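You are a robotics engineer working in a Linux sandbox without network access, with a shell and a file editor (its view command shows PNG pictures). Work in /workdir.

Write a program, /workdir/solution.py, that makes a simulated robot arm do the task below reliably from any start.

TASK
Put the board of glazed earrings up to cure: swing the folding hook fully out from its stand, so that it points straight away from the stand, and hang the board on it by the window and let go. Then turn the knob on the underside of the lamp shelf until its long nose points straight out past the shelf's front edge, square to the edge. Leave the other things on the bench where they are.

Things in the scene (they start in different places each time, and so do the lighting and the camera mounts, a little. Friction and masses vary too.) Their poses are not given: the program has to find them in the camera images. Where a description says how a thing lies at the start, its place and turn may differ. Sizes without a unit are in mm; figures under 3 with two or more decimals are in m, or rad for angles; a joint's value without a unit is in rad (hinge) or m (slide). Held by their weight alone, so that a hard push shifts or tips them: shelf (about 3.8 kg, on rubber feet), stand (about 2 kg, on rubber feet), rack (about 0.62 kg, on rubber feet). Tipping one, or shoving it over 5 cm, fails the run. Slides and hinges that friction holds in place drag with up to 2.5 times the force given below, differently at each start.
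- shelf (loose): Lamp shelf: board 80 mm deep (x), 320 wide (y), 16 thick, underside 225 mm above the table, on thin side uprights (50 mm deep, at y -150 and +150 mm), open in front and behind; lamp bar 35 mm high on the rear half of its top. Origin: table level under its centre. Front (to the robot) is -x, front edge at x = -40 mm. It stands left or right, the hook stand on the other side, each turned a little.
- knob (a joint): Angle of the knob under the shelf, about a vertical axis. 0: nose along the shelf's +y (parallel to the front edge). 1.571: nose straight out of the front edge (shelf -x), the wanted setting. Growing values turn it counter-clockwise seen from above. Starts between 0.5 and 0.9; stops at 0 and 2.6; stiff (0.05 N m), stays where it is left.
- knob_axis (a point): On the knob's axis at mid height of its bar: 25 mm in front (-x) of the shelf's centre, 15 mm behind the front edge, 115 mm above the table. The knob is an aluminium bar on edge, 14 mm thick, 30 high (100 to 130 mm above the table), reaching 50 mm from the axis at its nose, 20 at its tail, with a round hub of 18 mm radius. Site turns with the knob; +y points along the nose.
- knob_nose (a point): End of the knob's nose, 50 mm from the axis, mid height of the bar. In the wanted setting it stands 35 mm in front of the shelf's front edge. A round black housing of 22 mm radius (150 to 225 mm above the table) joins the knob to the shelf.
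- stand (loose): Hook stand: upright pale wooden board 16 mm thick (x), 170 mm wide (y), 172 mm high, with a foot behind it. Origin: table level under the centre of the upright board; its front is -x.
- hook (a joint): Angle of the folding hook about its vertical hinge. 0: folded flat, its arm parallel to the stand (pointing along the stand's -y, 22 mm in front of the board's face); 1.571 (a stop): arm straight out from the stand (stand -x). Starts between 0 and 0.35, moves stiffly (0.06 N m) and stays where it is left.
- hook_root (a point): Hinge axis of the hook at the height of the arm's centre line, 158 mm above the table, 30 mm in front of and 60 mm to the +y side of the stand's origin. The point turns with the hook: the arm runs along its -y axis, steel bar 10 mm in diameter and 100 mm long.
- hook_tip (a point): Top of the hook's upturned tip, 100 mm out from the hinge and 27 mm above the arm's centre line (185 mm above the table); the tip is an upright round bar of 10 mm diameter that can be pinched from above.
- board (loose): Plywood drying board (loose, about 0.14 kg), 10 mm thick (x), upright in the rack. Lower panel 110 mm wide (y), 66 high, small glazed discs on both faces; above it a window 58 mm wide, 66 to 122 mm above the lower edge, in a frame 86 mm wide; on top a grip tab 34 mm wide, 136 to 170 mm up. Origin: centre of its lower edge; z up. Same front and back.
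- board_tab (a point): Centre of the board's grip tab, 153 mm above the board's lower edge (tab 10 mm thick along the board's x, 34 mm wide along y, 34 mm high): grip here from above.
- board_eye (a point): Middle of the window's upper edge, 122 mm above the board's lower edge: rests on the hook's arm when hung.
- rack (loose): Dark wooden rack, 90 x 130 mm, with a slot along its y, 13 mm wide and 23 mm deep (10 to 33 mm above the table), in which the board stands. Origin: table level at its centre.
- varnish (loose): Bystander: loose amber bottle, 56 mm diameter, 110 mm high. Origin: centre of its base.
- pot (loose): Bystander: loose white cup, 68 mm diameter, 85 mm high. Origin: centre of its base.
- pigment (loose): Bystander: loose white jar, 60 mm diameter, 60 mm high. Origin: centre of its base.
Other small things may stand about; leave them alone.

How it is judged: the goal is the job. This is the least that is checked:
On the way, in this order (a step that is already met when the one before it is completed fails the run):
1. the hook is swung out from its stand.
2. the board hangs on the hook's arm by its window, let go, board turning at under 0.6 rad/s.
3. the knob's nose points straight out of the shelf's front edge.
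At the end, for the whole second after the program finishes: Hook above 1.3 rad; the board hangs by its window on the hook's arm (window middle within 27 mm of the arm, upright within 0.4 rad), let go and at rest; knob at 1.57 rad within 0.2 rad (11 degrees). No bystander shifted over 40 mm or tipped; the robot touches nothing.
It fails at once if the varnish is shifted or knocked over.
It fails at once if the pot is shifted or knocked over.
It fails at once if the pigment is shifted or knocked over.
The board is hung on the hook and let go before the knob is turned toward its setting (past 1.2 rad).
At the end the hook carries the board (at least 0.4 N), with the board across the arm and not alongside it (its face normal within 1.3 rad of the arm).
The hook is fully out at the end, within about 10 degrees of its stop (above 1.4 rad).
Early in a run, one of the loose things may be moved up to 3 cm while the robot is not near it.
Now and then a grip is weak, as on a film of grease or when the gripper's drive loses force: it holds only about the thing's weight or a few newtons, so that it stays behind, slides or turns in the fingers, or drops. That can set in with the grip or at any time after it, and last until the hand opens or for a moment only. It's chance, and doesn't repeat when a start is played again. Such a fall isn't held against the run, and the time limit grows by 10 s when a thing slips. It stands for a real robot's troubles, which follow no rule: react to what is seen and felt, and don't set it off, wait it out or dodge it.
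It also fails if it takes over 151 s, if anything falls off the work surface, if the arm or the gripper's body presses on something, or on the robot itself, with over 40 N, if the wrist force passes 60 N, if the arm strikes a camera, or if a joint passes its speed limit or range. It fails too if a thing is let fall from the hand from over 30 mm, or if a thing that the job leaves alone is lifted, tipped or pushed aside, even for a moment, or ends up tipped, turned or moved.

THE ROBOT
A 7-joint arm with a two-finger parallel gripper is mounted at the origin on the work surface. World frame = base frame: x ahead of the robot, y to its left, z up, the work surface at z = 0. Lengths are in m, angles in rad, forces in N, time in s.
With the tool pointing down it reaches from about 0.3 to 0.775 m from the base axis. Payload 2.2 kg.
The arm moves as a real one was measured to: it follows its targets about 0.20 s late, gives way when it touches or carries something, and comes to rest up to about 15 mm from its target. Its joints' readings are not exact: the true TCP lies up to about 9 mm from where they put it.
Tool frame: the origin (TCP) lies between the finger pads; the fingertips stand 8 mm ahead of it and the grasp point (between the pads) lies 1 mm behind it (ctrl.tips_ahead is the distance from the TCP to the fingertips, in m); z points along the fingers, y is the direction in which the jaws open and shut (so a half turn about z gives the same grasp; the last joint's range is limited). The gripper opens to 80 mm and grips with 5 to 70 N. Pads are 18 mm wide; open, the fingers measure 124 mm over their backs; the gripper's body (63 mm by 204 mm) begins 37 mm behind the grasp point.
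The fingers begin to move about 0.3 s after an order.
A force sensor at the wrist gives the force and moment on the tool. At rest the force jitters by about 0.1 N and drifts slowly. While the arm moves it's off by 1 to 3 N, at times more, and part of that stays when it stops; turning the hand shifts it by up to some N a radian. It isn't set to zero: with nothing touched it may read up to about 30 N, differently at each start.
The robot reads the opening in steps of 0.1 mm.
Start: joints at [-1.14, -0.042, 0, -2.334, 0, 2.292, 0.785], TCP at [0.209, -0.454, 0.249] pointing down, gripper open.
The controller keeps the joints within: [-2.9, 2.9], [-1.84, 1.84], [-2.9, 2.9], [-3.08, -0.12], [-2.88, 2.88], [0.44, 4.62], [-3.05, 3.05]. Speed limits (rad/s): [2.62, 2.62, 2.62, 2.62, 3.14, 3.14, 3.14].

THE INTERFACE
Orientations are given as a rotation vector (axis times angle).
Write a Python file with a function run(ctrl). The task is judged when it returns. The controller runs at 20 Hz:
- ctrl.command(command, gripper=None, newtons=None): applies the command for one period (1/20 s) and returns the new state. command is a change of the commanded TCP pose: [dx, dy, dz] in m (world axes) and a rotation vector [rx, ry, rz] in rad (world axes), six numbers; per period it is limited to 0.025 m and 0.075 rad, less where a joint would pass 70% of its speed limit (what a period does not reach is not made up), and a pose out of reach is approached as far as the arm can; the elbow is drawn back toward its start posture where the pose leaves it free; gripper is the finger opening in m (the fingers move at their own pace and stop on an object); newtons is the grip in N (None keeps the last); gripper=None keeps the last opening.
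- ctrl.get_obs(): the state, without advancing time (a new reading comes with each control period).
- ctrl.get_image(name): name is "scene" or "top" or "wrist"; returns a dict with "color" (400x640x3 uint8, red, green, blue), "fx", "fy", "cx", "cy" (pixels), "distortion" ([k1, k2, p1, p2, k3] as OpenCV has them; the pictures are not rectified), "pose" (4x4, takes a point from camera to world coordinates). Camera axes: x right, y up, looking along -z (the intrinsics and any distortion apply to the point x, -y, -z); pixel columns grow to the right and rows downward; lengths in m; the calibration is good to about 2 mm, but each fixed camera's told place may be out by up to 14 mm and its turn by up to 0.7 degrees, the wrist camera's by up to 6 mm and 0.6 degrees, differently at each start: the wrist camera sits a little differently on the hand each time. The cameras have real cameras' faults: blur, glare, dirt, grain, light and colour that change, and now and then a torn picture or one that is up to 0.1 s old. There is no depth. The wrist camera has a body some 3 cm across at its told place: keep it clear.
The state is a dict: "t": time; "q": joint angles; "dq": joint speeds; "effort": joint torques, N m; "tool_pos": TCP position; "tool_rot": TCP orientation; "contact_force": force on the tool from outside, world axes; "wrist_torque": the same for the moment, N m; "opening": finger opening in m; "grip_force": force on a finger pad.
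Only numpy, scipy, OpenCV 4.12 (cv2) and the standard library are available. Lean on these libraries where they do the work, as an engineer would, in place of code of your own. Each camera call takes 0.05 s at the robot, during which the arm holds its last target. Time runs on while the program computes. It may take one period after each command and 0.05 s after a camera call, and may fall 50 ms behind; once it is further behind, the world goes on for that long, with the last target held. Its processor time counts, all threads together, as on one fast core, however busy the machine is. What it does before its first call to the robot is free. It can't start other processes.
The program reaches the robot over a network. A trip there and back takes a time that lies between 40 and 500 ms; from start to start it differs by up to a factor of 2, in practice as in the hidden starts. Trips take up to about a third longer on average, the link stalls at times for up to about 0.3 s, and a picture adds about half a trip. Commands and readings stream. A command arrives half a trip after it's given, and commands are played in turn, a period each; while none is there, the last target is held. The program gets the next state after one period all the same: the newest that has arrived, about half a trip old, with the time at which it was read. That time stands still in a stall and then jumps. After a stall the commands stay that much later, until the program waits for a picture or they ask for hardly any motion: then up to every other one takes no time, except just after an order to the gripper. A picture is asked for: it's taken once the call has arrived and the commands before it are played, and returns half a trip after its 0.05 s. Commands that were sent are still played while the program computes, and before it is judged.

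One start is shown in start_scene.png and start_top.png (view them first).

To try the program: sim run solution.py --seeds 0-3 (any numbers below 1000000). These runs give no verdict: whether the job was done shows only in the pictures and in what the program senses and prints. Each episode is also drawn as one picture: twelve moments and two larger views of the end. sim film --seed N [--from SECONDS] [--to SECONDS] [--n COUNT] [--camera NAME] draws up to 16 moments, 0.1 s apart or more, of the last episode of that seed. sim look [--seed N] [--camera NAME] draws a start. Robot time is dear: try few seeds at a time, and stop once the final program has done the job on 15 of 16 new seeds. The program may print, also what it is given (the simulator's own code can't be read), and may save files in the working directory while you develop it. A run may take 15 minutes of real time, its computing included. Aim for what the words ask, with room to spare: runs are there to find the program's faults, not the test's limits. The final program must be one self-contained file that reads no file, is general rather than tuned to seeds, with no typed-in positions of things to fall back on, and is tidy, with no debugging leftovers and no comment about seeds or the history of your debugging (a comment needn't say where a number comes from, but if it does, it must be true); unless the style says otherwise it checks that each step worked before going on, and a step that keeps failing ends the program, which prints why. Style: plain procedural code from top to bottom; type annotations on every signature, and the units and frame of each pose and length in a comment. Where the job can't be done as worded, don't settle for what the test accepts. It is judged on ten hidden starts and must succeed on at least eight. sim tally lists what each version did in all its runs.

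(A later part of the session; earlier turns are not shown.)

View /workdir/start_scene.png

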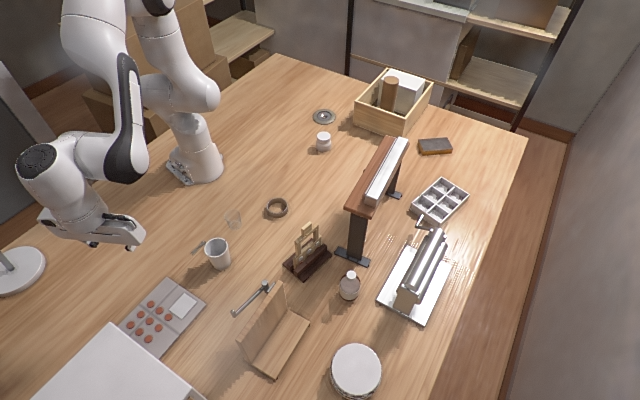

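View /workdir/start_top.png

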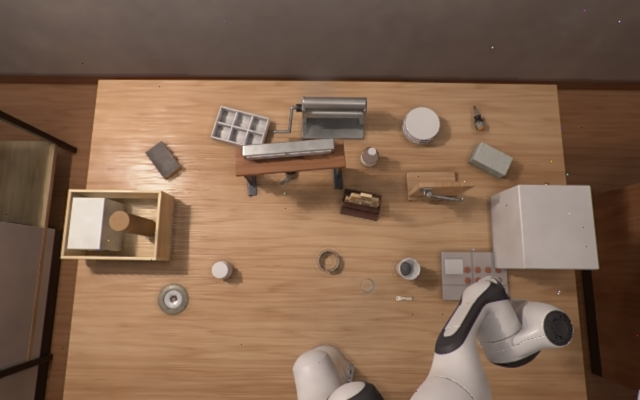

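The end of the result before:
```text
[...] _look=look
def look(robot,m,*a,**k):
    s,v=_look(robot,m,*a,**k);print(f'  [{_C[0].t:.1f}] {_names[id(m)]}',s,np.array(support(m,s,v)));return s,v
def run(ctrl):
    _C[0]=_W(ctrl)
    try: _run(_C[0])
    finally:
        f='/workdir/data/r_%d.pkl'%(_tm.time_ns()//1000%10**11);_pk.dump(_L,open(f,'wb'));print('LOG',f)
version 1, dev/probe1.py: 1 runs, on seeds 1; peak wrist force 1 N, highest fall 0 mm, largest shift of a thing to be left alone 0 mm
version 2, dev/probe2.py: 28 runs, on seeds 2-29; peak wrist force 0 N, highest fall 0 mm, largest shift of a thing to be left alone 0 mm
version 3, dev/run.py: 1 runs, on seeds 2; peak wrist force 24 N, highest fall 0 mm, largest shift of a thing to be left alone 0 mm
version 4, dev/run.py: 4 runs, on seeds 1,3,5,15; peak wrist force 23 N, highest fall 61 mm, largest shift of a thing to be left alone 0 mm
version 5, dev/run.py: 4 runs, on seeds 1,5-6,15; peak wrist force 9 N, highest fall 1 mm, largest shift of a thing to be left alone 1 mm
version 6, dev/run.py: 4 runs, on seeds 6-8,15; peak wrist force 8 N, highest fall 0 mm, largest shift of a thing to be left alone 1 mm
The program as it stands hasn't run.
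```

```bash
cd /workdir && cat -n solution.py | sed -n '690,762p'; cat data/last.txt; cat dev/show.py dev/tr.py dev/t8.py dev/t9.py; ls data | head -80
```

```text
   690	    move(robot, [raised(robot, 0.2), straddle(start, 0.2)], 0.15, 1.3)
   691	    settle(robot, 6 * MM, 1)
   692	    free = force(robot)
   693	    move(robot, [straddle(start)], 0.06, limit=7, steer=True)
   694	    end = STRAIGHT_OUT + np.arcsin((HOOK_GAP / 2 - 3 * MM) / radius)
   695	    move(robot, [straddle(angle) for angle in np.linspace(start, end, 10)[1:]], 0.045, limit=9, steer=True)
   696	    settle(robot, 2.5 * MM, 2, free)
   697	    move(robot, [straddle(STRAIGHT_OUT)], 0.06)
   698	
   699	
   700	def look_at_stand(robot: Robot, bench: SimpleNamespace) -> View:
   701	    """Rise from the hook with the jaws apart, and locate the stand and hook again."""
   702	    move(robot, [raised(robot, 0.245)], 0.12)
   703	    order_jaws(robot, OPEN)
   704	    travel(robot, look_from(bench.stand, STAND_VIEWPOINT), 0.245)
   705	    settle(robot, 20 * MM)
   706	    bench.stand, view = look(robot, STAND, bench.stand, 0.035, "stand")
   707	    return view
   708	
   709	
   710	def swing_hook_out(robot: Robot, bench: SimpleNamespace) -> None:
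   711	    """Bring the hook to its stop, see that it is there, and note whether the pot is near its tip."""
   712	    try:
   713	        angle = bench.stand[JOINT]
   714	        if angle < 0.55:
   715	            angle = pull_hook(robot, bench)
   716	        sweep_hook(robot, bench.stand, angle)
   717	    except Setback as setback:
   718	        print(setback)
   719	        set_jaws(robot, HOOK_GAP)
   720	    view = look_at_stand(robot, bench)
   721	    if bench.stand[JOINT] < STRAIGHT_OUT - 0.07:
   722	        raise Setback(f"the hook stands at {bench.stand[JOINT]:.2f} rad")
   723	    stand = body_pose(bench.stand)
   724	    places = grid(np.arange(-0.205, -0.09, 0.003), 0.06 + span(0.11, 0.003), [0])  # m, stand's frame
   725	    pot = search(POT, [np.zeros(7)], widen(view, 1), apply(stand, places), 4 * MM)
   726	    pot = refine(POT, pot, view, np.array([0.005, 0.005, 0.005, 0, 0, 0, 0]))
   727	    bench.pot_near = support(POT, pot, view)[0] > SEEN
   728	
   729	
   730	def shelf_clearance(shelf: Array, tool: Array) -> float:
   731	    """Least distance (m) from the gripper's body and the camera to the shelf."""
   732	    body = grid(span(31.5, 31.5), span(102, 12), [-104, -80, -60, -38])  # mm, tool frame
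   733	    camera = grid(80 + span(18, 18), -12 + span(18, 18), -84 + span(18, 18))
   734	    points = apply(np.linalg.inv(body_pose(shelf)) @ tool, np.vstack([body, camera]) * MM)
   735	    bounds = np.reshape(SHELF.body.boxes, (-1, 1, 3, 2)) * MM
   736	    return np.linalg.norm(points - np.clip(points, bounds[..., 0], bounds[..., 1]), axis=2).min()
   737	
   738	
   739	def choose_grip(board: Array, shelf: Array) -> Array:
   740	    """Tool pose on the tab in the board's frame (m): across its faces, or its edges if the shelf is in the way."""
   741	    grips = [hand((0, 0, 0.148), yaw) for yaw in (np.pi / 2, -np.pi / 2, 0.0, np.pi)]
   742	    room = [min(shelf_clearance(shelf, shifted(body_pose(board) @ grip, (0, 0, rise))) for rise in (0, 0.03, 0.06))
   743	            for grip in grips]
   744	    return grips[int(np.argmax(np.minimum(room, 0.025) - [0, 0.002, 0.012, 0.013]))]
   745	
   746	
   747	def grip_tab(robot: Robot, tab: Array, opening: float, newtons: float) -> None:
   748	    """Come down on the tab with the tool to the pose `tab`, and close the jaws from `opening` (m)."""
   749	    order_jaws(robot, opening)
   750	    travel(robot, shifted(tab, (0, 0, TRAVEL_HEIGHT - tab[2, 3])), 0.0)
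   751	    move(robot, [shifted(tab, (0, 0, 0.045))], 0.2, limit=10)
   752	    settle(robot, 6 * MM)
   753	    free = force(robot)
   754	    move(robot, [tab], 0.06, limit=8, steer=True)
   755	    settle(robot, 2.5 * MM, free=free)
   756	    set_jaws(robot, 0.0, newtons)
   757	    if not holding(robot):
   758	        raise Setback("the tab isn't between the fingers")
   759	
   760	
   761	def board_in_rack(rack: Array, view: View) -> Array | None:
   762	    """State of the board, which may lean or sit anywhere along the slot; None if it isn't there."""
seed 15: ran (95.89 s, 8.36 s of it while the program computed)
  peaks (forces smoothed over 0.04 s; joint_speed as a share of its limit): {'wrist_N': 6.53, 'joint_speed': 0.7}
  printed:
      [8.7] STAND [ 0.549  0.284  0.002  0.     0.    -0.074  0.183] [0.614 0.701]
    [8.7] pull_hook
      [12.9] STAND [ 0.552  0.283  0.005  0.     0.    -0.067  0.187] [0.64 0.69]
    [20.0] sweep_hook
      [32.0] STAND [ 0.549  0.286  0.002  0.     0.    -0.065  1.573] [0.636 0.692]
      [36.4] SHELF [ 0.635 -0.124  0.     0.     0.     0.187  0.625] [0.68  0.602]
    [36.4] hang_board
    [36.4] pick_board
      [39.5] RACKED_BOARD [ 0.477 -0.103  0.012  0.     0.     0.001 -0.013] [0.604 0.   ]
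    in rack [ 0.    -0.002  0.002 -0.017 -0.007  0.002  0.   ] 0.5531144370891952
    [50.4] thread_board
    in hand [-0.004 -0.001  0.001 -0.005  0.02  -0.003  0.   ] 0.523114704635908 [-0.073  0.004  0.023  0.019  0.605 -0.007  0.   ] 0.5513895938270971
      [68.7] STAND [ 0.549  0.286  0.001  0.     0.    -0.066  1.568] [0.643 0.639]
    hung [-0.004 -0.002  0.001 -0.037  0.005  0.004  0.   ] 0.566271758497807
    [68.7] reach_under_shelf
    [79.6] turn_knob
      [80.2] SHELF [ 0.63  -0.118  0.004  0.     0.     0.21   0.589] [0.667 0.482]
      [93.6] SHELF [ 0.632 -0.118  0.001  0.     0.     0.208  1.537] [0.601 0.546]
    Done: hook at 1.57 rad, board hung, knob at 1.54 rad.
    LOG /workdir/data/r_25284577817.pkl
seed 6: ran (111.64 s, 8.72 s of it while the program computed)
  peaks (forces smoothed over 0.04 s; joint_speed as a share of its limit): {'wrist_N': 8.08, 'joint_speed': 0.71}
  printed:
      [9.6] STAND [ 0.622  0.32   0.001  0.     0.    -0.07   0.298] [0.561 0.66 ]
    [9.6] pull_hook
      [15.9] STAND [ 0.623  0.315  0.003  0.     0.    -0.094  0.276] [0.576 0.703]
    [23.7] sweep_hook
      [38.4] STAND [ 0.623  0.317  0.     0.     0.    -0.083  1.567] [0.598 0.739]
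      [43.4] SHELF [ 0.525 -0.229 -0.001  0.     0.     0.171  0.614] [0.59  0.575]
    [43.4] hang_board
    [43.4] pick_board
      [48.0] RACKED_BOARD [ 0.542  0.063  0.015  0.     0.    -0.468 -0.01 ] [0.59 0.  ]
    in rack [ 0.001  0.001  0.001  0.011 -0.002  0.002  0.   ] 0.5931810482527858
    [61.5] thread_board
      [65.4] STAND [ 0.628  0.312  0.003  0.     0.    -0.088  1.572] [0.571 0.737]
    in hand [ 0.003 -0.006 -0.    -0.012 -0.025 -0.003  0.   ] 0.5634377877923507 [ 0.    -0.008 -0.025 -0.033  0.003  0.001  0.   ] 0.46573284694126676
      [83.0] STAND [ 0.621  0.32   0.001  0.     0.    -0.077  1.568] [0.597 0.633]
    hung [0.002 0.003 0.002 0.047 0.003 0.003 0.   ] 0.49677889112015844
    [83.0] reach_under_shelf
    [93.8] turn_knob
      [94.7] SHELF [ 0.528 -0.219  0.006  0.     0.     0.196  0.578] [0.606 0.494]
      [109.3] SHELF [ 0.529 -0.219  0.006  0.     0.     0.191  1.581] [0.574 0.571]
    Done: hook at 1.57 rad, board hung, knob at 1.58 rad.
    LOG /workdir/data/r_25303324094.pkl
seed 7: ran (94.81 s, 8.88 s of it while the program computed)
  peaks (forces smoothed over 0.04 s; joint_speed as a share of its limit): {'wrist_N': 5.04, 'joint_speed': 0.53}
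  printed:
      [7.0] STAND [ 0.598 -0.318  0.     0.     0.     0.11   0.216] [0.66  0.733]
    [7.0] pull_hook
      [10.3] STAND [ 0.586 -0.324  0.004  0.     0.     0.123  0.22 ] [0.613 0.739]
    [18.6] sweep_hook
      [31.5] STAND [ 0.583 -0.325  0.     0.     0.     0.112  1.567] [0.648 0.729]
      [36.2] SHELF [ 0.644  0.164  0.002  0.     0.    -0.361  0.847] [0.664 0.6  ]
    [36.2] hang_board
    [36.2] pick_board
      [40.0] RACKED_BOARD [ 0.539 -0.115  0.014  0.     0.    -0.294 -0.004] [0.633 0.   ]
    in rack [ 0.     0.     0.001  0.002 -0.004 -0.001  0.   ] 0.602221019232451
    [50.3] thread_board
      [53.5] STAND [ 0.588 -0.329  0.002  0.     0.     0.117  1.574] [0.643 0.722]
    in hand [ 0.004 -0.005  0.    -0.011 -0.014 -0.008  0.   ] 0.653075925765499 [ 0.004 -0.006  0.002 -0.019 -0.017 -0.008  0.   ] 0.6598487457671722
      [70.7] STAND [ 0.584 -0.325  0.     0.     0.     0.111  1.566] [0.648 0.641]
    hung [0.006 0.003 0.003 0.046 0.001 0.002 0.   ] 0.554406142816311
    [70.7] reach_under_shelf
    [79.3] turn_knob
      [79.9] SHELF [ 0.645  0.165  0.005  0.     0.    -0.345  0.824] [0.628 0.563]
      [92.5] SHELF [ 0.645  0.165  0.005  0.     0.    -0.344  1.547] [0.629 0.578]
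    Done: hook at 1.57 rad, board hung, knob at 1.55 rad.
    LOG /workdir/data/r_25284029746.pkl
seed 8: ran (93.77 s, 8.98 s of it while the program computed)
  peaks (forces smoothed over 0.04 s; joint_speed as a share of its limit): {'wrist_N': 5.7, 'joint_speed': 0.65}
  printed:
      [8.8] STAND [ 0.671  0.258 -0.     0.     0.    -0.064  0.205] [0.645 0.702]
    [8.8] pull_hook
      [13.1] STAND [ 0.673  0.255  0.006  0.     0.    -0.064  0.2  ] [0.574 0.699]
    [20.3] sweep_hook
      [32.3] STAND [ 0.671  0.257  0.003  0.     0.    -0.057  1.568] [0.611 0.721]
      [36.9] SHELF [ 0.661 -0.237  0.     0.     0.    -0.187  0.769] [0.66  0.532]
    [36.9] hang_board
    [36.9] pick_board
      [40.6] RACKED_BOARD [ 0.474 -0.071  0.013  0.     0.    -0.35  -0.017] [0.627 0.   ]
    in rack [ 0.     0.001  0.001  0.009 -0.004 -0.     0.   ] 0.5978694744964144
    [51.2] thread_board
      [55.0] STAND [ 0.676  0.249  0.002  0.     0.    -0.067  1.573] [0.586 0.731]
    in hand [ 0.001 -0.007  0.    -0.016 -0.011 -0.012  0.   ] 0.6334945972149189 [ 0.001 -0.007  0.001 -0.019 -0.013 -0.013  0.   ] 0.6426496936428931
      [69.2] STAND [ 0.67   0.258  0.001  0.     0.    -0.058  1.568] [0.584 0.635]
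    hung [ 0.002  0.005 -0.     0.077  0.007  0.005  0.   ] 0.5760919480096727
    [69.2] reach_under_shelf
    [77.7] turn_knob
      [78.3] SHELF [ 0.661 -0.235  0.008  0.     0.    -0.177  0.739] [0.637 0.443]
      [91.4] SHELF [ 0.663 -0.235  0.007  0.     0.    -0.168  1.657] [0.622 0.504]
    Done: hook at 1.57 rad, board hung, knob at 1.66 rad.
    LOG /workdir/data/r_25281873662.pkl
seed 6 drawn, picture: /workdir/pics/film_42_6.png
seed 7 drawn, picture: /workdir/pics/film_42_7.png
seed 8 drawn, picture: /workdir/pics/film_42_8.png
seed 15 drawn, picture: /workdir/pics/film_42_15.png
4 run
import sys;sys.path[:0]=['/workdir','/workdir/dev']
from v import *
import solution as S
from solution import *
np.set_printoptions(precision=3,suppress=True,linewidth=170)
def load(seed): return pickle.load(open(f'/workdir/data/s{seed}.pkl','rb'))
def getview(L,i,pose,scr): return make_view(L['pics'][i][1])._replace(pose=pose,screens=[(Part(*p),T) for p,T in scr])
def draw(pic,items,sc=1.5,gam=.75,txt=''):
    K=np.array([[pic["fx"], 0, pic["cx"]], [0, pic["fy"], pic["cy"]], [0, 0, 1]])
    im=cv2.undistort(pic['color'],K,np.array(pic['distortion']))
    im=cv2.resize((255*(im/255.)**gam).astype('uint8'),None,fx=sc,fy=sc,interpolation=cv2.INTER_CUBIC)
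    for m,s,view in items:
        p,_,h=outline(m,s,view,.004)
        for u,hh in zip((project(view,p)+.5)*sc-.5,h):
            if abs(u).max()<5000: cv2.circle(im,tuple(np.round(u).astype(int)),1,(255,0,255) if hh else (0,255,0),-1)
    cv2.putText(im,txt,(5,20),0,.6,(255,255,0),2);return im
if __name__=='__main__':
    L=load(sys.argv[1]);ims=[];sel=[int(a) for a in sys.argv[2:]]
    for i,(n,p,o) in enumerate(L['pics']):
        F={f[1]:f for f in L['fits'] if f[0]==i and f[1]!='F'}
        if (i not in sel) if sel else (i<3): continue
        it=[(getattr(S,k),f[2],getview(L,i,f[3],f[4])) for k,f in F.items()]
        ims.append(draw(p,it,1.5 if sel else 1.05,txt=f"{i} t={o['t']:.0f} "+' '.join(f'{k}:{support(*a)[0]:.2f}' for k,a in zip(F,it))))
    mont(ims,'/workdir/pics/m.png',2 if sel else 3)
import sys;sys.path.insert(0,'dev')
from show import *
L=load(sys.argv[1]);log=L['log']
if len(sys.argv)==2:
  ev=L['ev']+[('end',len(log),log[-1][2]['t'])]
  for (n,i,t),(_,j,t2) in zip(ev,ev[1:]):
    if j<=i: print('--',n);continue
    F=np.array([l[2]['contact_force'] for l in log[max(0,i-1):j]]);d=F-F[0];l=log[j-1];e=twist(l[3],tool_pose(l[2]))
    print(f'{t:6.1f} {t2-t:4.1f} {n:9s} p',l[3][:3,3],'e',(e[:3]*1e3).round(1),f'{np.linalg.norm(e[3:]):.3f} dF',d[np.linalg.norm(d,axis=1).argmax()].round(1),f"op {l[2]['opening']*1e3:.1f} g{l[2]['grip_force']:.0f}",l[2]['q'].round(1))
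else:
  a,b=map(float,sys.argv[2:4]);st=int(sys.argv[4]) if len(sys.argv)>4 else 3
  W=[l for l in log if a<=l[2]['t']<=b]
  for l in W[::st]: o=l[2];print(f"{o['t']:.2f}",(l[3][:3,3]*1e3).round(1),(o['tool_pos']*1e3).round(1),(o['contact_force']-W[0][2]['contact_force']).round(1),f"op {o['opening']*1e3:.1f} g{o['grip_force']:.0f}")
import sys;sys.path.insert(0,'dev')
from dims import *
rng=np.random.default_rng(0)
for sd in (5,1,6):
    L=load(sd);W=views('SHELF',[sd]);T=W[0][0].screens[0][1]
    s0=upright(SimpleNamespace(readings=[dict(tool_pos=T[:3,3],tool_rot=np.zeros(3))]),W[0][1])
    for i,w in enumerate(W[1:]):
        t=time.process_time()
        R=[locate(SHELF,s0+rng.uniform(-1,1,7)*[.004,.004,.003,0,0,.01,0],w[0],.012) for k in range(3)]
        print(sd,i,R[0],np.array([support(SHELF,r,w[0]) for r in R]).T.ravel().round(2),round((time.process_time()-t)/3,2))
import sys;sys.path.insert(0,'dev')
from dims import *
import cProfile,pstats
for sd in (1,2,3,5,15):
    L=load(sd);W=views('STAND',[sd]);print('seed',sd)
    for v,s,p in W:
        if s[6]<1.4: continue
        if v.screens[0][0].boxes[0][3]>-10:
            T=v.screens[0][1];check_grip(T,v,hand((0,0,.148),np.pi/2))
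        else: board_hangs(locate(STAND,s,v,.01),v)
v,s,p=views('SHELF',[1])[1]
cProfile.run('locate(SHELF,s,v,.02);locate(STAND,W[0][1],W[0][0],.04)','/tmp/p');pstats.Stats('/tmp/p').sort_stats('cumtime').print_stats(16)
coarse.pkl
last.txt
o.txt
p1_17992225015.pkl
p2_1799222537340874947.pkl
p2_1799222537420076752.pkl
p2_1799222537487071108.pkl
p2_1799222538506995397.pkl
p2_1799222544347492249.pkl
p2_1799222544560671126.pkl
p2_1799222545212403547.pkl
p2_1799222547077636196.pkl
p2_1799222551676370802.pkl
p2_1799222551915563498.pkl
p2_1799222553199118051.pkl
p2_1799222554448516017.pkl
p2_1799222999108513063.pkl
p2_1799222999114733333.pkl
p2_1799222999243552655.pkl
p2_1799222999709095307.pkl
p2_1799223003933936805.pkl
p2_1799223004140802913.pkl
p2_1799223004337409721.pkl
p2_1799223004724037858.pkl
p2_1799223008922792788.pkl
p2_1799223009246330629.pkl
p2_1799223009350619543.pkl
p2_1799223010650471515.pkl
p2_1799223014707844633.pkl
p2_1799223014819259817.pkl
p2_1799223015232507652.pkl
p2_1799223016886452943.pkl
s1.pkl
s15.pkl
s2.pkl
s3.pkl
s5.pkl
s6.pkl
s7.pkl
s8.pkl
```

```bash
cd /workdir && python3 dev/show.py 7; python3 dev/tr.py 7 | sed -n 1,80p
```

View /workdir/pics/m.png

```text
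   1.5  4.2 move      p [ 0.429 -0.305  0.3  ] e [-56.8 -42.    3.6] 0.412 dF [-1.5 -1.6  3.3] op 80.5 g0 [-0.8 -0.2  0.  -2.4  0.4  2.5 -0.1]
   5.7  1.3 settle    p [ 0.429 -0.305  0.3  ] e [-5.   3.7 -1.7] 0.025 dF [-1.1  1.7  3. ] op 80.5 g0 [-0.7 -0.2 -0.  -2.4  0.6  2.5 -0.5]
   7.0  0.7 pull_hook p [ 0.429 -0.305  0.3  ] e [-4.6  4.  -1.6] 0.023 dF [ 0.2  0.2 -0.2] op 80.5 g0 [-0.6 -0.2 -0.  -2.4  0.6  2.5 -0.5]
   7.7  1.0 move      p [ 0.551 -0.361  0.22 ] e [-82.9  42.5  54.8] 0.344 dF [-0.5 -1.7  1. ] op 39.8 g0 [-0.6  0.  -0.  -2.3  0.3  2.5 -0.1]
   8.8  1.5 settle    p [ 0.551 -0.361  0.22 ] e [-0.6  4.2 -2.4] 0.027 dF [ 4.1  1.2 -3.3] op 34.0 g0 [-0.5  0.4 -0.  -1.8  0.   2.2  0.3]
  10.3  1.6 move      p [ 0.539 -0.368  0.18 ] e [ 5.2  3.8 29.6] 0.019 dF [-0.3 -0.9 -0.8] op 34.0 g0 [-0.6  0.4 -0.  -1.8  0.   2.2  0.3]
  11.9  3.5 settle    p [ 0.539 -0.368  0.18 ] e [ 1.3 -0.9 -1.7] 0.000 dF [ 0.6 -1.2 -0.5] op 34.0 g0 [-0.6  0.5 -0.  -1.8  0.   2.3  0.3]
  15.4  1.2 set_jaws  p [ 0.539 -0.368  0.18 ] e [ 1.3 -0.8 -1.8] 0.001 dF [-0.   1.2  0.5] op 9.4 g12 [-0.6  0.5 -0.  -1.8  0.   2.3  0.3]
  16.6  2.0 move      p [ 0.494 -0.352  0.18 ] e [ 4.7 -3.8 -2.1] 0.007 dF [ 2.5 -1.2  1.3] op 9.4 g12 [-0.6  0.4 -0.  -2.   0.   2.3  0.3]
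-- sweep_hook
  18.6  1.0 set_jaws  p [ 0.494 -0.352  0.18 ] e [ 2.9 -2.1 -3.8] 0.002 dF [-1.3  1.4 -0.3] op 33.3 g0 [-0.6  0.4 -0.  -2.   0.   2.3  0.3]
  19.6  1.3 move      p [ 0.506 -0.342  0.204] e [-1.9 -5.7 -5.8] 0.412 dF [1.5 0.4 1.4] op 34.0 g0 [-0.7  0.3  0.  -2.  -0.   2.3 -0.2]
  21.0  0.8 settle    p [ 0.506 -0.342  0.204] e [ 1.5 -0.2 -5.4] 0.032 dF [ 0.3 -1.2 -0.1] op 34.0 g0 [-0.7  0.3  0.1 -2.  -0.   2.3 -0.6]
  21.8  0.9 move      p [ 0.506 -0.342  0.167] e [-0.8 -0.9 29.4] 0.027 dF [-0.2 -0.3  0.8] op 34.0 g0 [-0.7  0.3  0.1 -2.  -0.   2.3 -0.6]
  22.7  2.3 move      p [ 0.464 -0.264  0.167] e [  5.1 -25.5  -1. ] 0.041 dF [-2.1 -2.   0.5] op 34.0 g0 [-0.5  0.2 -0.  -2.2 -0.   2.4  0.1]
  25.0  2.5 settle    p [ 0.464 -0.264  0.167] e [ 1.3 -2.1 -0.4] 0.010 dF [ 3.3 -0.7 -1.4] op 34.0 g1 [-0.5  0.2 -0.  -2.3 -0.   2.5  0.1]
  27.5  0.5 move      p [ 0.464 -0.278  0.167] e [ 0.7 11.9 -0.4] 0.010 dF [ 0.  -0.3  0.1] op 34.0 g1 [-0.5  0.2 -0.  -2.3 -0.   2.5  0.1]
  28.0  1.2 move      p [ 0.464 -0.278  0.245] e [ -0.2   5.6 -36. ] 0.023 dF [-1.8  3.   3. ] op 34.0 g0 [-0.5  0.1 -0.  -2.3 -0.   2.4  0.1]
  29.2  1.0 move      p [ 0.413 -0.315  0.3  ] e [ 45.6  28.1 -38.2] 0.345 dF [ 1.7  2.3 -0.5] op 63.0 g0 [-0.6  0.  -0.  -2.3  0.2  2.4 -0. ]
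  30.1  1.4 settle    p [ 0.413 -0.315  0.3  ] e [-1.4  3.8  2.7] 0.023 dF [-1.  -1.1  3.3] op 80.1 g0 [-0.6 -0.2 -0.2 -2.5  0.6  2.5 -0.5]
  31.5  3.1 move      p [0.435 0.234 0.31 ] e [-10.6 -74.8   0.6] 0.093 dF [-0.8 -3.1  1.8] op 80.1 g0 [-0.5 -0.7  1.  -2.7  0.5  2.7  1.2]
  34.6  1.6 settle    p [0.435 0.234 0.31 ] e [-4.4  1.   2.5] 0.034 dF [ 2.4  1.6 -1.8] op 80.1 g0 [-0.6 -0.7  1.2 -2.6  0.2  2.6  1.6]
-- hang_board
  36.2  0.9 pick_board p [0.435 0.234 0.31 ] e [-5.2  1.8  1.2] 0.023 dF [-0.2 -0.1  0.1] op 80.1 g0 [-0.5 -0.6  1.1 -2.6  0.1  2.6  1.7]
  37.0  1.6 move      p [ 0.398 -0.077  0.3  ] e [13.2 86.   8.5] 0.065 dF [0.1 2.1 3.3] op 80.1 g0 [-0.2 -0.6  0.3 -2.9 -0.   2.8  1.2]
  38.7  1.9 settle    p [ 0.398 -0.077  0.3  ] e [-1.3  6.5  3.5] 0.038 dF [-3.1 -0.2 -2.7] op 80.1 g0 [-0.2 -0.6  0.1 -2.9 -0.1  2.8  1. ]
  40.6  1.8 move      p [ 0.539 -0.115  0.32 ] e [-51.5  15.7   3. ] 0.434 dF [-0.8 -2.   1.7] op 40.0 g0 [ 0.1 -0.2 -0.3 -2.4 -0.   2.3 -0.3]
  42.3  1.0 move      p [ 0.539 -0.115  0.208] e [-5.1  6.6 81. ] 0.025 dF [2.5 0.8 0.4] op 40.0 g0 [ 0.1  0.  -0.3 -2.1  0.   2.2 -0.7]
  43.4  1.9 settle    p [ 0.539 -0.115  0.208] e [-1.8  0.8  0.4] 0.007 dF [ 0.5 -1.7 -3.1] op 40.0 g0 [-0.1  0.2 -0.1 -2.2  0.   2.4 -0.7]
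  45.2  1.0 move      p [ 0.539 -0.115  0.163] e [-0.4  1.4 37.6] 0.010 dF [-0.2  1.1  0.5] op 40.0 g0 [-0.1  0.2 -0.1 -2.2  0.   2.4 -0.7]
  46.3  0.9 settle    p [ 0.539 -0.115  0.163] e [ 0.6 -0.1 -0.1] 0.008 dF [-1.3  1.5 -0.7] op 40.0 g0 [-0.1  0.2 -0.1 -2.2  0.   2.5 -0.7]
  47.2  1.3 set_jaws  p [ 0.539 -0.115  0.163] e [ 1.3  0.4 -0.2] 0.014 dF [ 1.5 -0.1 -1.4] op 9.7 g50 [-0.2  0.2 -0.  -2.2  0.   2.5 -0.7]
  48.5  1.8 move      p [ 0.539 -0.115  0.198] e [ 2.3  0.4 -8.5] 0.027 dF [-1.3  0.1 -0.7] op 9.7 g50 [-0.2  0.2 -0.  -2.2  0.   2.4 -0.7]
-- thread_board
  50.3  1.8 move      p [ 0.384 -0.287  0.349] e [76.7 64.2 -7.3] 0.198 dF [0.2 2.5 3. ] op 9.7 g50 [-0.3 -0.1 -0.1 -2.2  0.   2.  -1.2]
  52.1  1.5 settle    p [ 0.384 -0.287  0.349] e [ 9.  -0.5 -6.2] 0.042 dF [-1.3 -2.6  1.1] op 9.7 g50 [-0.4 -0.2 -0.2 -2.2  0.   2.  -1.5]
  53.5  2.7 move      p [ 0.341 -0.293  0.246] e [-0.8 -0.9 36.6] 0.164 dF [-0.5 -0.2  2. ] op 9.7 g50 [-0.4 -0.4 -0.4 -2.7  0.6  2.5 -2.2]
  56.2  2.8 settle    p [ 0.341 -0.293  0.246] e [-1.3 -0.6 -0.2] 0.012 dF [ 0.1  1.8 -0.1] op 9.7 g50 [-0.4 -0.3 -0.4 -2.7  1.1  2.6 -2.7]
  59.0  5.8 move      p [ 0.508 -0.274  0.193] e [-1.6 -1.4 15.7] 0.022 dF [1.3 1.  0.6] op 9.7 g50 [-0.4  0.2 -0.1 -2.1  0.   2.3 -1.4]
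  64.8  0.8 settle    p [ 0.508 -0.274  0.193] e [ 0.1 -0.   1. ] 0.018 dF [-1.7  0.9  5.2] op 9.7 g50 [-0.4  0.3 -0.1 -2.1  0.   2.3 -1.4]
  65.6  1.0 set_jaws  p [ 0.508 -0.274  0.193] e [ 0.4 -0.   1. ] 0.018 dF [0.5 0.5 0.3] op 27.3 g0 [-0.5  0.3 -0.  -2.1  0.   2.3 -1.4]
  66.5  1.0 move      p [ 0.508 -0.274  0.245] e [  6.9  -3.2 -36.8] 0.029 dF [ 0.6  0.8 -0.1] op 27.7 g0 [-0.5  0.3 -0.  -2.1  0.   2.3 -1.4]
  67.5  1.8 move      p [ 0.416 -0.319  0.3  ] e [ 35.   -1.5 -16.4] 0.446 dF [ 0.7 -1.3  1.7] op 80.1 g0 [-0.6 -0.  -0.1 -2.3  0.5  2.4 -0.8]
  69.3  1.3 settle    p [ 0.416 -0.319  0.3  ] e [ 7.9 -7.6 -2.2] 0.056 dF [-0.6 -2.   0.6] op 80.1 g0 [-0.6 -0.1 -0.1 -2.4  0.6  2.5 -0.5]
  70.7  0.8 reach_under_shelf p [ 0.416 -0.319  0.3  ] e [ 7.9 -7.6 -2.3] 0.055 dF [ 0.1 -0.1 -0.1] op 80.1 g0 [-0.6 -0.1 -0.1 -2.4  0.6  2.5 -0.5]
  71.4  3.3 move      p [0.474 0.159 0.31 ] e [ 4.6 -4.2  4.7] 0.440 dF [ 1.5 -4.  -0.9] op 80.1 g0 [ 0.1 -0.2  0.2 -2.3  0.   2.2 -2. ]
  74.7  3.8 move      p [0.54  0.243 0.212] e [-11.3 -16.9  10.7] 0.146 dF [-1.8  0.3  0.9] op 80.1 g0 [ 0.4  0.2  0.1 -2.2 -1.   2.3 -0.4]
  78.5  0.8 settle    p [0.54  0.243 0.212] e [-0.8 -8.2 -0.1] 0.018 dF [-0.4 -1.4  0.6] op 80.1 g0 [ 0.5  0.3  0.  -2.1 -1.   2.2 -0.2]
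-- turn_knob
  79.9  2.0 move      p [0.565 0.225 0.123] e [-15.2  -4.1  41.4] 0.014 dF [ 1.5 -0.9  0.9] op 80.1 g0 [ 0.6  0.4 -0.1 -2.1 -1.   2.3 -0.2]
  81.8  1.8 settle    p [0.565 0.225 0.123] e [ 0.8 -2.2  1.5] 0.027 dF [-0.5  1.9  0.3] op 80.1 g0 [ 0.7  0.5 -0.2 -2.  -1.1  2.4 -0.1]
  83.6  0.9 move      p [0.586 0.201 0.123] e [-14.3  14.5   1. ] 0.024 dF [-0.9 -0.1  0.2] op 80.1 g0 [ 0.8  0.5 -0.3 -2.  -1.1  2.4 -0.1]
  84.5  1.9 move      p [0.552 0.175 0.123] e [19.8 16.1 -8. ] 0.015 dF [ 1.9  0.9 -1.8] op 80.1 g1 [ 0.8  0.5 -0.3 -2.1 -1.1  2.5 -0.1]
  86.4  2.7 settle    p [0.552 0.175 0.123] e [-0.2  1.4 -0.2] 0.003 dF [ 0.9  2.1 -2.3] op 80.1 g1 [ 0.8  0.4 -0.4 -2.2 -1.1  2.5 -0.1]
  89.1  0.9 move      p [0.544 0.208 0.123] e [  9.3 -30.    1.3] 0.007 dF [-2.1 -1.9  2.6] op 80.1 g0 [ 0.8  0.4 -0.4 -2.2 -1.1  2.5 -0.1]
  90.0  1.9 move      p [0.54  0.243 0.212] e [-2.8 -8.   2.9] 0.038 dF [ 1.4 -1.2  0. ] op 80.1 g0 [ 0.8  0.3 -0.3 -2.1 -1.   2.3 -0.2]
```

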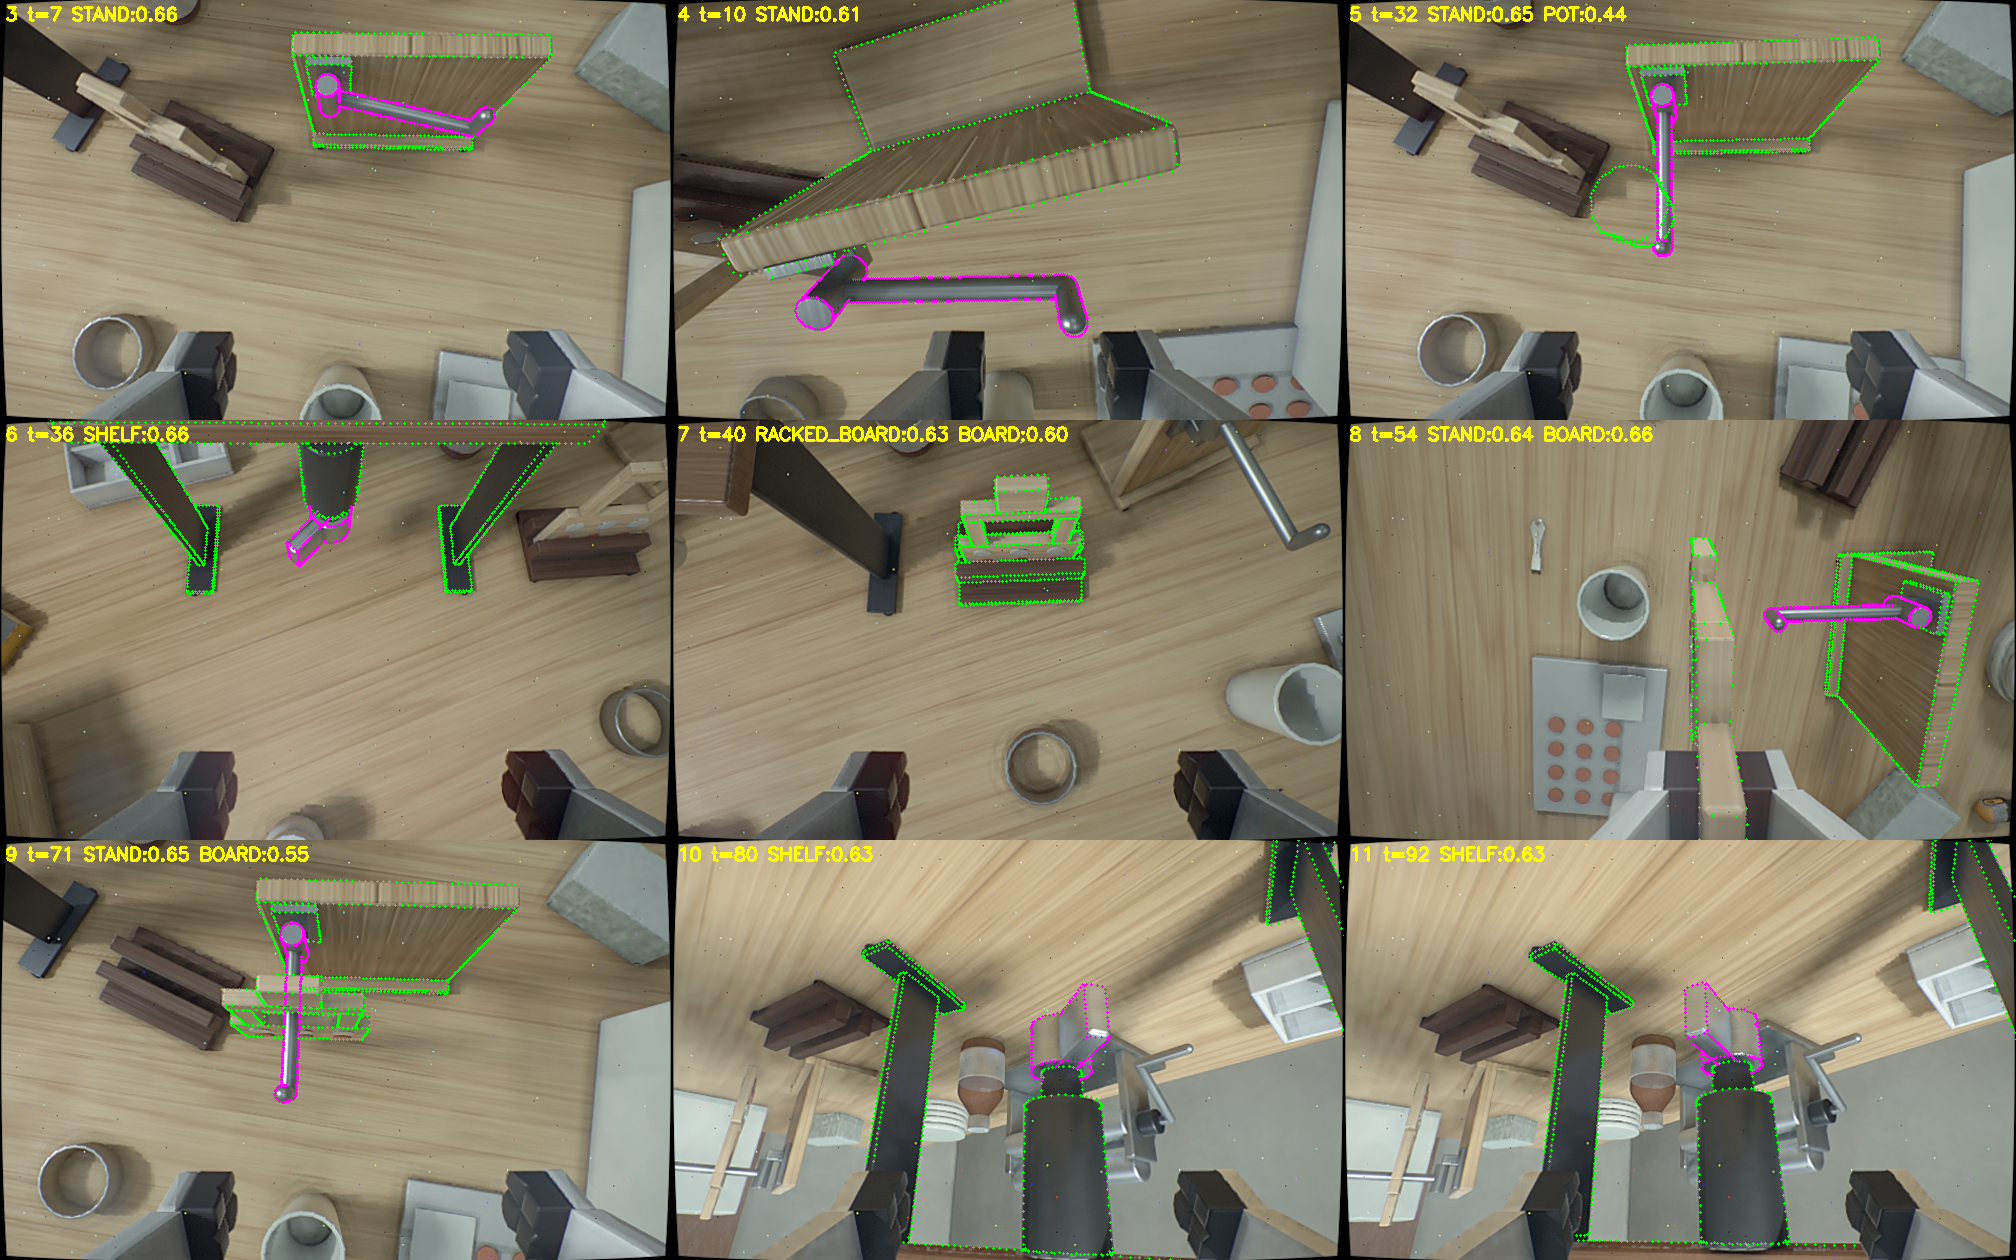

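```bash
cd /workdir && cp solution.py dev/v6.py && cat > dev/t10.py <<'E'
import sys;sys.path.insert(0,'dev')
from dims import *
for sd in (1,2,3,5,6,7,8,15):
    L=load(sd);W=views('STAND',[sd])
    for v,s,p in W:
        if s[6]<1.4 or v.screens[0][0].boxes[0][3]>-30: continue
        s=locate(STAND,s,v,.01);stand=body_pose(s)
        v=v._replace(screens=v.screens+[(Part([(-9,9,-110,9,149,190)],[]),part_poses(STAND,s)[1])])
        places = grid(np.arange(-0.205, -0.09, 0.003), 0.06 + span(0.11, 0.003), [0])
        pot = search(POT, [np.zeros(7)], widen(v, 1), apply(stand, places), 4 * MM)
        pot = refine(POT, pot, v, np.array([0.005, 0.005, 0.005, 0, 0, 0, 0]))
        u=project(v,pot[:3]+[0,0,.085]).astype(int)
        print(sd,apply(np.linalg.inv(stand),pot[:3]),support(POT,pot,v)[0],u)
        break
n,p,o=L['pics'][3];print(np.linalg.inv(tool_pose(o))@p['pose'],p['fx'],p['cx'],p['cy'])
E
python3 dev/t10.py; cat dev/dims.py | head -20; python3 dev/show.py 15 8
```

```text
1 [-0.102  0.096  0.006] 0.29876689587609245 [264 200]
2 [-0.109  0.032  0.001] 0.24029219328467524 [325 224]
3 [-0.166  0.017 -0.003] 0.7091840597299429 [352 276]
5 [-0.157 -0.024 -0.001] 0.5764201150011661 [404 252]
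6 [-0.197  0.17   0.002] 0.2234705563249259 [169 320]
7 [-0.102  0.099  0.001] 0.3404948793608567 [271 209]
8 [-0.094  0.025  0.004] 0.24467002020941842 [341 196]
15 [-0.202  0.04  -0.004] 0.3744882163354906 [318 319]
[[ 0.001  0.931  0.365  0.08 ]
 [ 1.    -0.    -0.002 -0.011]
 [-0.002  0.365 -0.931 -0.084]
 [ 0.     0.     0.     1.   ]] 363.56666666666666 319.5 199.5
import sys;sys.path.insert(0,'dev')
from show import *;import time
def views(name,seeds):
    out=[]
    for sd in seeds:
        L=load(sd);F={f[0]:f for f in L['fits'] if f[1]==name}
        out+=[(getview(L,i,f[3],f[4]),f[2],L['pics'][i][1]) for i,f in F.items()]
    return out
def sc(m,s,v,sp=.003):
    p,t,h=outline(m,s,v,sp);k=in_picture(v,p);return (profiles(v,p,t,span(.5,.5)).mean(1)[k]-.25).sum()
def fit(name,mk,g,seeds,rounds=3,r=3):
    V=views(name,seeds);m=mk(g);St=[]
    for v,s,_ in V:
        t=time.process_time();s0=s.copy();s0[2]=.01*(name=='RACKED_BOARD');s0[3:5]=0;St.append(locate(m,s0,v,.03));print(St[-1],np.array(support(m,St[-1],v)),round(time.process_time()-t,2))
    for it in range(rounds):
        for k in g:
            c=g[k]+np.arange(-r,r+.1,.5);v=[sum(sc(mk({**g,k:x}),s,v[0]) for s,v in zip(St,V)) for x in c]
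            g[k]=float(c[np.convolve(np.pad(v,1,'edge'),[.25,.5,.25],'valid').argmax()])
        m=mk(g);St=[refine(m,s,v[0],[.008,.008,.008,.015,.015,.04,.1]) for s,v in zip(St,V)];print(g)
    for s,v in zip(St,V):print(s,np.array(support(m,s,v[0])))
```

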